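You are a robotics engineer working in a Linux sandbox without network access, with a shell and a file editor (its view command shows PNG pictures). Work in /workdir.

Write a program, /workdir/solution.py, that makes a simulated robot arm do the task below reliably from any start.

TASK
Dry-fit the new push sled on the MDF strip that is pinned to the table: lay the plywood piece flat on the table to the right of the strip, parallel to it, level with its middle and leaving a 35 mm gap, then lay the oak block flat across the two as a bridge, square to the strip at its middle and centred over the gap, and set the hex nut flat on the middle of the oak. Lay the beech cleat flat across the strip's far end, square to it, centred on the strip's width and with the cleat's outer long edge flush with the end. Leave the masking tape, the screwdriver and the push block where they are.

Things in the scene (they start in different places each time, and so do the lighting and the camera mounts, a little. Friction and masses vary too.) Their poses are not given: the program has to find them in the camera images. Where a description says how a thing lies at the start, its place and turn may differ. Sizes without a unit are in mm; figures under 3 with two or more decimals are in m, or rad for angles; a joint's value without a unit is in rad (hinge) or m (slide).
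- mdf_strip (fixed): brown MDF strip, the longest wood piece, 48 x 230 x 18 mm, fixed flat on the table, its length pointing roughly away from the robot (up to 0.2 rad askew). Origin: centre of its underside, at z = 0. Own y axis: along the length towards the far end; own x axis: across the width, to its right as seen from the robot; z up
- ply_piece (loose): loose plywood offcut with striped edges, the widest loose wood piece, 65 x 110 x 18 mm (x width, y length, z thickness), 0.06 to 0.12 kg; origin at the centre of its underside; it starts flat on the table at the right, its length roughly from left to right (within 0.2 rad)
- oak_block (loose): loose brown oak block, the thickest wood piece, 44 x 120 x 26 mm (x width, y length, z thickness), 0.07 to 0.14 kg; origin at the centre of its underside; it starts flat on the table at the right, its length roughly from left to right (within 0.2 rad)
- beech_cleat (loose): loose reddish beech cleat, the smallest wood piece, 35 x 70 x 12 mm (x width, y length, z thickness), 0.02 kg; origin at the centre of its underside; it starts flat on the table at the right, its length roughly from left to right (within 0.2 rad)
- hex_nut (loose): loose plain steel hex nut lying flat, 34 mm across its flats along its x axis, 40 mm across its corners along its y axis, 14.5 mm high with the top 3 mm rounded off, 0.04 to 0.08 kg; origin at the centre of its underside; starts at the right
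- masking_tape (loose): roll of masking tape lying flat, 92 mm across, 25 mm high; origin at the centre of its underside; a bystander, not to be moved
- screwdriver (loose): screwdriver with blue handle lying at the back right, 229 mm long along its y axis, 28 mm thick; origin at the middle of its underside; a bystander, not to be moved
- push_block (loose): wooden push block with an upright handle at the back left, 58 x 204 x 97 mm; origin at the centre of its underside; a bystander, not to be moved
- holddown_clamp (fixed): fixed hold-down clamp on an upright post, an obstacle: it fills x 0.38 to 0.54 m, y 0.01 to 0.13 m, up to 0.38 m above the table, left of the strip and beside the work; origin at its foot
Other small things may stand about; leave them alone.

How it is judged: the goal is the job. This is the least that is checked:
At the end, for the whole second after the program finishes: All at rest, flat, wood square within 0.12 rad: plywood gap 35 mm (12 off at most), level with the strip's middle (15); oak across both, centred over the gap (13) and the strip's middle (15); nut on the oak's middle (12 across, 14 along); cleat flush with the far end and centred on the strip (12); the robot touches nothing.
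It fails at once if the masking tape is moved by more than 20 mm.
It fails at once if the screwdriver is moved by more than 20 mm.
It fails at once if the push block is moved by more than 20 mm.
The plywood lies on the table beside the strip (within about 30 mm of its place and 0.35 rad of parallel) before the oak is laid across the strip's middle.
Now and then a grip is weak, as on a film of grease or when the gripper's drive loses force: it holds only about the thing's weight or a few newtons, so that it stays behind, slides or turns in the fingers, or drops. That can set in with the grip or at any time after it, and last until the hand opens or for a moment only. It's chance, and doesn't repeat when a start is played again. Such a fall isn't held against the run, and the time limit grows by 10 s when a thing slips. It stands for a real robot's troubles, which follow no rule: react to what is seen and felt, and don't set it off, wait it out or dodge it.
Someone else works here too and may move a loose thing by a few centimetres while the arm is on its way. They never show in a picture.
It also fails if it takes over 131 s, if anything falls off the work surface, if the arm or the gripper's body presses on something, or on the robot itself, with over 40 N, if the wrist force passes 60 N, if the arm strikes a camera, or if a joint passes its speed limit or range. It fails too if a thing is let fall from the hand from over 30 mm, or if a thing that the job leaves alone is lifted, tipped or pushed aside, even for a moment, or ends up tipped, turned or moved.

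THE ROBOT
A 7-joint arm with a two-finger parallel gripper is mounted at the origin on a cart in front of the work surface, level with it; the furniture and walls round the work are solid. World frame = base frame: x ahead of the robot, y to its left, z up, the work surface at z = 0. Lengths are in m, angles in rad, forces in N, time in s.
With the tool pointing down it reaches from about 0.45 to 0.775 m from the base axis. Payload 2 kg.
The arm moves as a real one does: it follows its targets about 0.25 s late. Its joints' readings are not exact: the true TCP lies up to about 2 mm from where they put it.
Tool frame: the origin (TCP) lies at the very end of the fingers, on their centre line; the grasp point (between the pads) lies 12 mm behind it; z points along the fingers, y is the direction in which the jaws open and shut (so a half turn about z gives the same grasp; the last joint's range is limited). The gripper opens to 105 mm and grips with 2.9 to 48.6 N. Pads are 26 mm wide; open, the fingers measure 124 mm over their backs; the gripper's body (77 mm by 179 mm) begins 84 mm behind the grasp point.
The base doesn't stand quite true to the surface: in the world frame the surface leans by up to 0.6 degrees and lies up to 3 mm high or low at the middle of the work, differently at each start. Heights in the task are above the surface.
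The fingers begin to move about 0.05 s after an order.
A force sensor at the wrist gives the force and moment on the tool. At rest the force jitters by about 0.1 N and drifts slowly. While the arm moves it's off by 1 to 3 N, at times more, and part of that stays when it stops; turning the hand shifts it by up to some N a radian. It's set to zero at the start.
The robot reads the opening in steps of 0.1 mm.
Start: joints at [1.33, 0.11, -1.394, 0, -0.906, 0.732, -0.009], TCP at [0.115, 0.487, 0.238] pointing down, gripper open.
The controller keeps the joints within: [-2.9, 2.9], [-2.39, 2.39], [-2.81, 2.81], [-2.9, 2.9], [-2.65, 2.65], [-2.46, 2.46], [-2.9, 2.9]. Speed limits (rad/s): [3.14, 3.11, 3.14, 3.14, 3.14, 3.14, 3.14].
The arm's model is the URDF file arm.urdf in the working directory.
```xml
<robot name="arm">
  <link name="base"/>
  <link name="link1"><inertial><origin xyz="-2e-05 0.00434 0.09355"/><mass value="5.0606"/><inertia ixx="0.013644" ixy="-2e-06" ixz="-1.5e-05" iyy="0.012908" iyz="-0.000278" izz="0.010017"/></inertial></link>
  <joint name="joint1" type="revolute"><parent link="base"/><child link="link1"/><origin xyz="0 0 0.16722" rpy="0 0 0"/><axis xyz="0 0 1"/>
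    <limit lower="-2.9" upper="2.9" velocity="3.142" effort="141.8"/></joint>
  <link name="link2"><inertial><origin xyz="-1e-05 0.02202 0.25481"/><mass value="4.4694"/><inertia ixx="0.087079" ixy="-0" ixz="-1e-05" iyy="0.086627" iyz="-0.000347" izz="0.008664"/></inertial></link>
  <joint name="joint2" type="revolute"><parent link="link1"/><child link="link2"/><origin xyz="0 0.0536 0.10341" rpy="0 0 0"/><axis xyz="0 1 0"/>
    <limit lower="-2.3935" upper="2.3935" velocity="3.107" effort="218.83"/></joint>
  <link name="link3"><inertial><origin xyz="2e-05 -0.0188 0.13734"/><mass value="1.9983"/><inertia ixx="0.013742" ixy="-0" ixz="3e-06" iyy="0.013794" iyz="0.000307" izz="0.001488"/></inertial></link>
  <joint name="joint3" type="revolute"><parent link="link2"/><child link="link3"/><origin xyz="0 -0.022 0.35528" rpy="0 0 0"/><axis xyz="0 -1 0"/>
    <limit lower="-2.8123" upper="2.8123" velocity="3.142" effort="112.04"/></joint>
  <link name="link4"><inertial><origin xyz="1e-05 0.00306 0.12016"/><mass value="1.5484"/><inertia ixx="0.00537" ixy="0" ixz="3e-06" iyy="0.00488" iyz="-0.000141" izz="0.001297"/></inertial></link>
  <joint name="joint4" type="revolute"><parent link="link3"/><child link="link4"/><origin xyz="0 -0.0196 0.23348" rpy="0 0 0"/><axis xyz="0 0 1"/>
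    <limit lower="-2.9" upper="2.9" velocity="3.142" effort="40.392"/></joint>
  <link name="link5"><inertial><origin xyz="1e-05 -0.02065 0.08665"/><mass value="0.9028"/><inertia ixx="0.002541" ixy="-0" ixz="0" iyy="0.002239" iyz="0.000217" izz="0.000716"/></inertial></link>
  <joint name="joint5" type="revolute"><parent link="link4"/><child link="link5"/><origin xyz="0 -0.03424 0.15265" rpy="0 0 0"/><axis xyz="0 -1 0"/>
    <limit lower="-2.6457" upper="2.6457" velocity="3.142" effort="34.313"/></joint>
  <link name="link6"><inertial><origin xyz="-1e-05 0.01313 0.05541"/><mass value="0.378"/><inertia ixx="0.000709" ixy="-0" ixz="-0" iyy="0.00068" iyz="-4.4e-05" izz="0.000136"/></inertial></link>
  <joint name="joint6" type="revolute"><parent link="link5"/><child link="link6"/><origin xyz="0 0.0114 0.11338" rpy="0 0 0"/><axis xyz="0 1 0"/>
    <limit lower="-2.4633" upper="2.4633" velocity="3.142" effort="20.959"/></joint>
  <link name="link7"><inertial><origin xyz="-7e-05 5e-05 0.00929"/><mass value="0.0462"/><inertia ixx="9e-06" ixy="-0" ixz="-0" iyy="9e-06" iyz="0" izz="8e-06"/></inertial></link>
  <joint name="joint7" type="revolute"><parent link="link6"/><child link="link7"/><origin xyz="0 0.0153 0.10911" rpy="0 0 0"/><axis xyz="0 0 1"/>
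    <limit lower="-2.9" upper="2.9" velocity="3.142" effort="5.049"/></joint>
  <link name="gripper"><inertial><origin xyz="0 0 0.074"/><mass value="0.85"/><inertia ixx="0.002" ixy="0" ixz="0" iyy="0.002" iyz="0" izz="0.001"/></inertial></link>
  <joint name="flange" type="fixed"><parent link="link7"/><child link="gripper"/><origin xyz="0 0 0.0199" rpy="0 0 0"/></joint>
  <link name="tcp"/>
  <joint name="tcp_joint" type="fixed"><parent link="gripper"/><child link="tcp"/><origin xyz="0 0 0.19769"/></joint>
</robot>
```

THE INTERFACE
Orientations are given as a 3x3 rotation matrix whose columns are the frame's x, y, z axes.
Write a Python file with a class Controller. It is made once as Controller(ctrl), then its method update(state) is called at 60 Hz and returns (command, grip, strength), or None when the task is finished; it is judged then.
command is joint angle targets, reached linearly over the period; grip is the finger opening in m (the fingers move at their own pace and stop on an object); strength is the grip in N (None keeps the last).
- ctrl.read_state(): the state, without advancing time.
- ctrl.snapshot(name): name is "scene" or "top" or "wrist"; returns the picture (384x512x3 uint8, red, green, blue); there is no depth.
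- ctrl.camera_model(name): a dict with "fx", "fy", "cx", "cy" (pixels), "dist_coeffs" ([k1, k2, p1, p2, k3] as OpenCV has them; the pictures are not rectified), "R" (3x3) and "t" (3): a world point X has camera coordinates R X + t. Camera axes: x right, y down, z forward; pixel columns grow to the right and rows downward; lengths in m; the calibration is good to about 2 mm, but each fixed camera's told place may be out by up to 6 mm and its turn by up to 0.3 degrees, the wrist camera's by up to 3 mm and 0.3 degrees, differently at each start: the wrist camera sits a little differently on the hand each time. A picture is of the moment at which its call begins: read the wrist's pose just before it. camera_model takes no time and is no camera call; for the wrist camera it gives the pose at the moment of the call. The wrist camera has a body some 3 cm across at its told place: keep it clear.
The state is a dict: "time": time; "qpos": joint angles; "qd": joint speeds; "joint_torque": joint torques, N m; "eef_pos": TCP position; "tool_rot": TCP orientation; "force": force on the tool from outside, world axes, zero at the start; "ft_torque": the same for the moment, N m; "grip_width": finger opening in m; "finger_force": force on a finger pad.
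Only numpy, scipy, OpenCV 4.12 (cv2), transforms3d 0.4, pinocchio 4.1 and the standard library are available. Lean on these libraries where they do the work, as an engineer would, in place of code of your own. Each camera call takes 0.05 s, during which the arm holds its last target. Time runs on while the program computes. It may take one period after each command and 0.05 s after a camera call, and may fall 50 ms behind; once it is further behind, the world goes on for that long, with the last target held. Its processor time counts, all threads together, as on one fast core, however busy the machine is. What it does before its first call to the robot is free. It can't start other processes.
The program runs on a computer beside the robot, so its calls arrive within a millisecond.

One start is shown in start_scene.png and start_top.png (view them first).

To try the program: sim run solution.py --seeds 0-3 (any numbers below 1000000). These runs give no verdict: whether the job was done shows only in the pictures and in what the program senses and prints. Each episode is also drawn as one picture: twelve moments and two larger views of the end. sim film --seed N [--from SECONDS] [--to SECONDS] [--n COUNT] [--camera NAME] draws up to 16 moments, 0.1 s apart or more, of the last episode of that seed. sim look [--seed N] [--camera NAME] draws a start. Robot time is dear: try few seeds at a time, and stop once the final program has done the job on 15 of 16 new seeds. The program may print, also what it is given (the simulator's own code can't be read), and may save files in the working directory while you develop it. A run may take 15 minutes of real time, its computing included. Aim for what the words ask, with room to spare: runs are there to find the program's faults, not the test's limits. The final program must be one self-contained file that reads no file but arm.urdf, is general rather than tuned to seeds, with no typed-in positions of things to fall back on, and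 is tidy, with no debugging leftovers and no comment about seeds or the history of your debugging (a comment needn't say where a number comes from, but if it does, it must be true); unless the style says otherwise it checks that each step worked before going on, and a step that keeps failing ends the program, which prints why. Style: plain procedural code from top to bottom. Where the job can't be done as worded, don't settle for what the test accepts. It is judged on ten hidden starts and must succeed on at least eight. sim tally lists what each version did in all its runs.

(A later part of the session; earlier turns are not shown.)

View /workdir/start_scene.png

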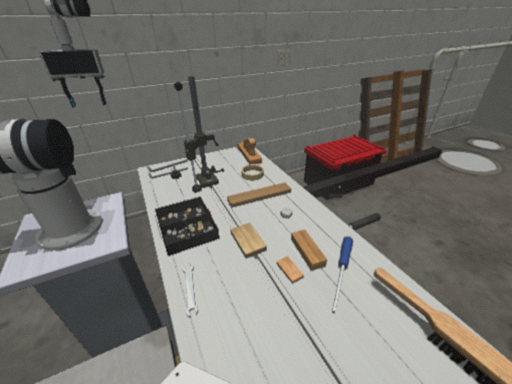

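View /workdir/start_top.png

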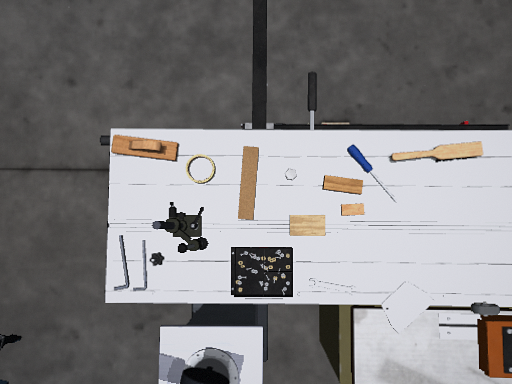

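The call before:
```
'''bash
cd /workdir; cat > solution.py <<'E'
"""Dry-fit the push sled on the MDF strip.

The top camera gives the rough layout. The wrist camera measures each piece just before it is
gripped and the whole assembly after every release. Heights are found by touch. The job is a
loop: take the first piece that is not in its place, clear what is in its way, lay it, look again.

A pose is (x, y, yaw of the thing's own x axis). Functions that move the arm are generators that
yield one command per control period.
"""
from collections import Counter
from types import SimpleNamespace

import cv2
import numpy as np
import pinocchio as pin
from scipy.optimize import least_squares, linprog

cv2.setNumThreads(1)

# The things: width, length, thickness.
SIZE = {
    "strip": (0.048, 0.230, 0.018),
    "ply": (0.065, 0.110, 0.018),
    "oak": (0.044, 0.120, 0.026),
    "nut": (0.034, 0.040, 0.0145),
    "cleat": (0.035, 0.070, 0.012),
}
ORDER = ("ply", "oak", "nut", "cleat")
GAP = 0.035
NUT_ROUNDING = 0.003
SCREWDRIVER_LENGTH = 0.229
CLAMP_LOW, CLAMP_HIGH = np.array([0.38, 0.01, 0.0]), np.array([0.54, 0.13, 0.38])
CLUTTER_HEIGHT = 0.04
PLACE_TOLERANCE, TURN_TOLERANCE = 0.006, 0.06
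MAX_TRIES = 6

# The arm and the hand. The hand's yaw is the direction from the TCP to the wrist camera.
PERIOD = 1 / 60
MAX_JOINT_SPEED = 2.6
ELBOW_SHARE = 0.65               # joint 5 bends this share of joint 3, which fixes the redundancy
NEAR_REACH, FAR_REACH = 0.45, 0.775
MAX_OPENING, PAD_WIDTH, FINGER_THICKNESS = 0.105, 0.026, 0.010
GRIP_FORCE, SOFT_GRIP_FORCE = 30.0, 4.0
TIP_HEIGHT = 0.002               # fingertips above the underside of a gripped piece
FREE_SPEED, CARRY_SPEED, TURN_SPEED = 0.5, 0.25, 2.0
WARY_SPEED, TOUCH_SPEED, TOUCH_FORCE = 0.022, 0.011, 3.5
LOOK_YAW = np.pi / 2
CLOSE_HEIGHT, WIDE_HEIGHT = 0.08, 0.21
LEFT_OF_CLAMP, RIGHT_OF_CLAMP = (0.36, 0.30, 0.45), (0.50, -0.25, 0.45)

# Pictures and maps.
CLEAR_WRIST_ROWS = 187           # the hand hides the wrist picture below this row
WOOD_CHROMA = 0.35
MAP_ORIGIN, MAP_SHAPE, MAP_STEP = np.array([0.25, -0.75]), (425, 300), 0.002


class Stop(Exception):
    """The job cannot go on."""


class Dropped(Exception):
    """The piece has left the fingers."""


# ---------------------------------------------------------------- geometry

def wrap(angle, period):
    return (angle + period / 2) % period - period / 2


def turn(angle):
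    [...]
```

View /workdir/m.png

```text
1 0.41 [np.float64(0.63), np.float64(0.44), np.float64(0.51)] [9, 9, -4, 9] {'strip': [0.25999999046325684, 0.3400000035762787], 'ply': [0.18000000715255737, 0.30000001192092896], 'oak': [0.3100000023841858, 0.4300000071525574], 'cleat': [0.27000001072883606, 0.33000001311302185]}
2 0.41 [np.float64(0.62), np.float64(0.61), np.float64(0.43)] [9, 9, -6, 9] {'strip': [0.25999999046325684, 0.3400000035762787], 'ply': [0.17000000178813934, 0.28999999165534973], 'oak': [0.3100000023841858, 0.4300000071525574], 'cleat': [0.2800000011920929, 0.33000001311302185]}
3 0.38 [np.float64(0.48), np.float64(0.6), np.float64(0.7)] [9, 9, 9, 9] {'strip': [0.25, 0.33000001311302185], 'ply': [0.17000000178813934, 0.28999999165534973], 'oak': [0.3100000023841858, 0.41999998688697815], 'cleat': [0.27000001072883606, 0.3199999928474426]}
4 0.32 [np.float64(0.67), np.float64(0.53), np.float64(0.53)] [9, 9, -6, 9] {'strip': [0.25, 0.3499999940395355], 'ply': [0.1599999964237213, 0.28999999165534973], 'oak': [0.30000001192092896, 0.4399999976158142], 'cleat': [0.25999999046325684, 0.33000001311302185]}
5 0.34 [np.float64(0.67), np.float64(0.45), np.float64(0.46)] [9, 9, -6, 9] {'strip': [0.25999999046325684, 0.3499999940395355], 'ply': [0.17000000178813934, 0.28999999165534973], 'oak': [0.3100000023841858, 0.4399999976158142], 'cleat': [0.27000001072883606, 0.33000001311302185]}
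6 0.35 [np.float64(0.42), np.float64(0.46), np.float64(0.55)] [9, 9, -4, 9] {'strip': [0.2199999988079071, 0.25], 'ply': [0.1599999964237213, 0.23999999463558197], 'oak': [0.25999999046325684, 0.3100000023841858], 'cleat': [0.25, 0.25999999046325684]}
9 0.35 [np.float64(0.64), np.float64(0.51), np.float64(0.57)] [9, 9, -6, 9] {'strip': [0.25999999046325684, 0.3499999940395355], 'ply': [0.18000000715255737, 0.30000001192092896], 'oak': [0.3199999928474426, 0.4399999976158142], 'cleat': [0.28999999165534973, 0.3400000035762787]}
10 0.33 [np.float64(0.68), np.float64(0.71), np.float64(0.42)] [9, 9, -8, 9] {'strip': [0.2800000011920929, 0.36000001430511475], 'ply': [0.1899999976158142, 0.30000001192092896], 'oak': [0.33000001311302185, 0.44999998807907104], 'cleat': [0.28999999165534973, 0.3400000035762787]}
11 0.34 [np.float64(0.67), np.float64(0.67), np.float64(0.6)] [9, 9, -4, 9] {'strip': [0.25, 0.3499999940395355], 'ply': [0.17000000178813934, 0.28999999165534973], 'oak': [0.30000001192092896, 0.4399999976158142], 'cleat': [0.27000001072883606, 0.33000001311302185]}
12 0.43 [np.float64(0.68), np.float64(0.67), np.float64(0.43)] [9, 9, 9, 9] {'strip': [0.2199999988079071, 0.27000001072883606], 'ply': [0.1599999964237213, 0.25999999046325684], 'oak': [0.2800000011920929, 0.3700000047683716], 'cleat': [0.25, 0.30000001192092896]}
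13 0.36 [np.float64(0.61), np.float64(0.57), np.float64(0.56)] [9, 9, -8, 9] {'strip': [0.25999999046325684, 0.3400000035762787], 'ply': [0.17000000178813934, 0.30000001192092896], 'oak': [0.3100000023841858, 0.4300000071525574], 'cleat': [0.27000001072883606, 0.33000001311302185]}
14 0.34 [np.float64(0.59), np.float64(0.42), np.float64(0.49)] [9, 9, -6, 9] {'strip': [0.25, 0.3400000035762787], 'ply': [0.17000000178813934, 0.28999999165534973], 'oak': [0.30000001192092896, 0.4300000071525574], 'cleat': [0.27000001072883606, 0.33000001311302185]}
15 0.42 [np.float64(0.52), np.float64(0.43), np.float64(0.55)] [9, 9, 8, 9] {'strip': [0.2199999988079071, 0.27000001072883606], 'ply': [0.1599999964237213, 0.25], 'oak': [0.27000001072883606, 0.3499999940395355], 'cleat': [0.25, 0.2800000011920929]}
16 0.37 [np.float64(0.68), np.float64(0.63), np.float64(0.64)] [9, 9, -10, 9] {'strip': [0.25, 0.3400000035762787], 'ply': [0.17000000178813934, 0.28999999165534973], 'oak': [0.30000001192092896, 0.41999998688697815], 'cleat': [0.25999999046325684, 0.3199999928474426]}
17 0.36 [np.float64(0.57), np.float64(0.5), np.float64(0.43)] [9, 9, -6, 9] {'strip': [0.20999999344348907, 0.25999999046325684], 'ply': [0.15000000596046448, 0.23999999463558197], 'oak': [0.25999999046325684, 0.33000001311302185], 'cleat': [0.23000000417232513, 0.27000001072883606]}
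18 0.39 [np.float64(0.6), np.float64(0.51), np.float64(0.63)] [9, 9, 6, 9] {'strip': [0.25, 0.3499999940395355], 'ply': [0.17000000178813934, 0.28999999165534973], 'oak': [0.30000001192092896, 0.4300000071525574], 'cleat': [0.25999999046325684, 0.33000001311302185]}
19 0.37 [np.float64(0.55), np.float64(0.53), np.float64(0.52)] [9, 9, 4, 9] {'strip': [0.23000000417232513, 0.27000001072883606], 'ply': [0.17000000178813934, 0.25999999046325684], 'oak': [0.2800000011920929, 0.33000001311302185], 'cleat': [0.25999999046325684, 0.2800000011920929]}
20 0.36 [np.float64(0.67), np.float64(0.69), np.float64(0.55)] [9, 9, -10, 9] {'strip': [0.25999999046325684, 0.3400000035762787], 'ply': [0.17000000178813934, 0.28999999165534973], 'oak': [0.3100000023841858, 0.4300000071525574], 'cleat': [0.2800000011920929, 0.33000001311302185]}
21 0.37 [np.float64(0.68), np.float64(0.43), np.float64(0.74)] [9, 9, 2, 9] {'strip': [0.23000000417232513, 0.28999999165534973], 'ply': [0.17000000178813934, 0.28999999165534973], 'oak': [0.3100000023841858, 0.41999998688697815], 'cleat': [0.2800000011920929, 0.3199999928474426]}
22 the ply is not to be seen from above
23 0.37 [np.float64(0.56), np.float64(0.65), np.float64(0.68)] [9, 9, -2, 9] {'strip': [0.2199999988079071, 0.25999999046325684], 'ply': [0.17000000178813934, 0.2800000011920929], 'oak': [0.30000001192092896, 0.4099999964237213], 'cleat': [0.25999999046325684, 0.28999999165534973]}
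24 0.36 [np.float64(0.66), np.float64(0.51), np.float64(0.39)] [9, 9, -8, 9] {'strip': [0.25999999046325684, 0.3499999940395355], 'ply': [0.17000000178813934, 0.28999999165534973], 'oak': [0.3100000023841858, 0.4300000071525574], 'cleat': [0.25999999046325684, 0.33000001311302185]}
25 0.4 [np.float64(0.8), np.float64(0.76), np.float64(0.67)] [9, 9, 9, 9] {'strip': [0.25999999046325684, 0.3400000035762787], 'ply': [0.18000000715255737, 0.30000001192092896], 'oak': [0.3199999928474426, 0.4300000071525574], 'cleat': [0.28999999165534973, 0.33000001311302185]}
26 the ply is not to be seen from above
27 0.38 [np.float64(0.67), np.float64(0.88), np.float64(0.68)] [9, 9, -2, 9] {'strip': [0.2199999988079071, 0.27000001072883606], 'ply': [0.15000000596046448, 0.25], 'oak': [0.27000001072883606, 0.33000001311302185], 'cleat': [0.23999999463558197, 0.2800000011920929]}
28 0.36 [np.float64(0.68), np.float64(0.55), np.float64(0.65)] [9, 9, -8, 9] {'strip': [0.23000000417232513, 0.28999999165534973], 'ply': [0.1599999964237213, 0.25999999046325684], 'oak': [0.2800000011920929, 0.36000001430511475], 'cleat': [0.25999999046325684, 0.28999999165534973]}
29 0.4 [np.float64(0.6), np.float64(0.51), np.float64(0.36)] [9, 9, 4, 9] {'strip': [0.25999999046325684, 0.3499999940395355], 'ply': [0.17000000178813934, 0.30000001192092896], 'oak': [0.3100000023841858, 0.4399999976158142], 'cleat': [0.2800000011920929, 0.33000001311302185]}
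30 0.34 [np.float64(0.43), np.float64(0.55), np.float64(0.48)] [9, 9, -4, 9] {'strip': [0.25, 0.3400000035762787], 'ply': [0.17000000178813934, 0.28999999165534973], 'oak': [0.3100000023841858, 0.4300000071525574], 'cleat': [0.27000001072883606, 0.3199999928474426]}
31 0.35 [np.float64(0.62), np.float64(0.65), np.float64(0.43)] [9, 9, 6, 9] {'strip': [0.25999999046325684, 0.3400000035762787], 'ply': [0.17000000178813934, 0.28999999165534973], 'oak': [0.3100000023841858, 0.4300000071525574], 'cleat': [0.27000001072883606, 0.33000001311302185]}
32 0.37 [np.float64(0.43), np.float64(0.43), np.float64(0.43)] [9, 9, -4, 9] {'strip': [0.23000000417232513, 0.28999999165534973], 'ply': [0.17000000178813934, 0.28999999165534973], 'oak': [0.3100000023841858, 0.4300000071525574], 'cleat': [0.2800000011920929, 0.33000001311302185]}
```

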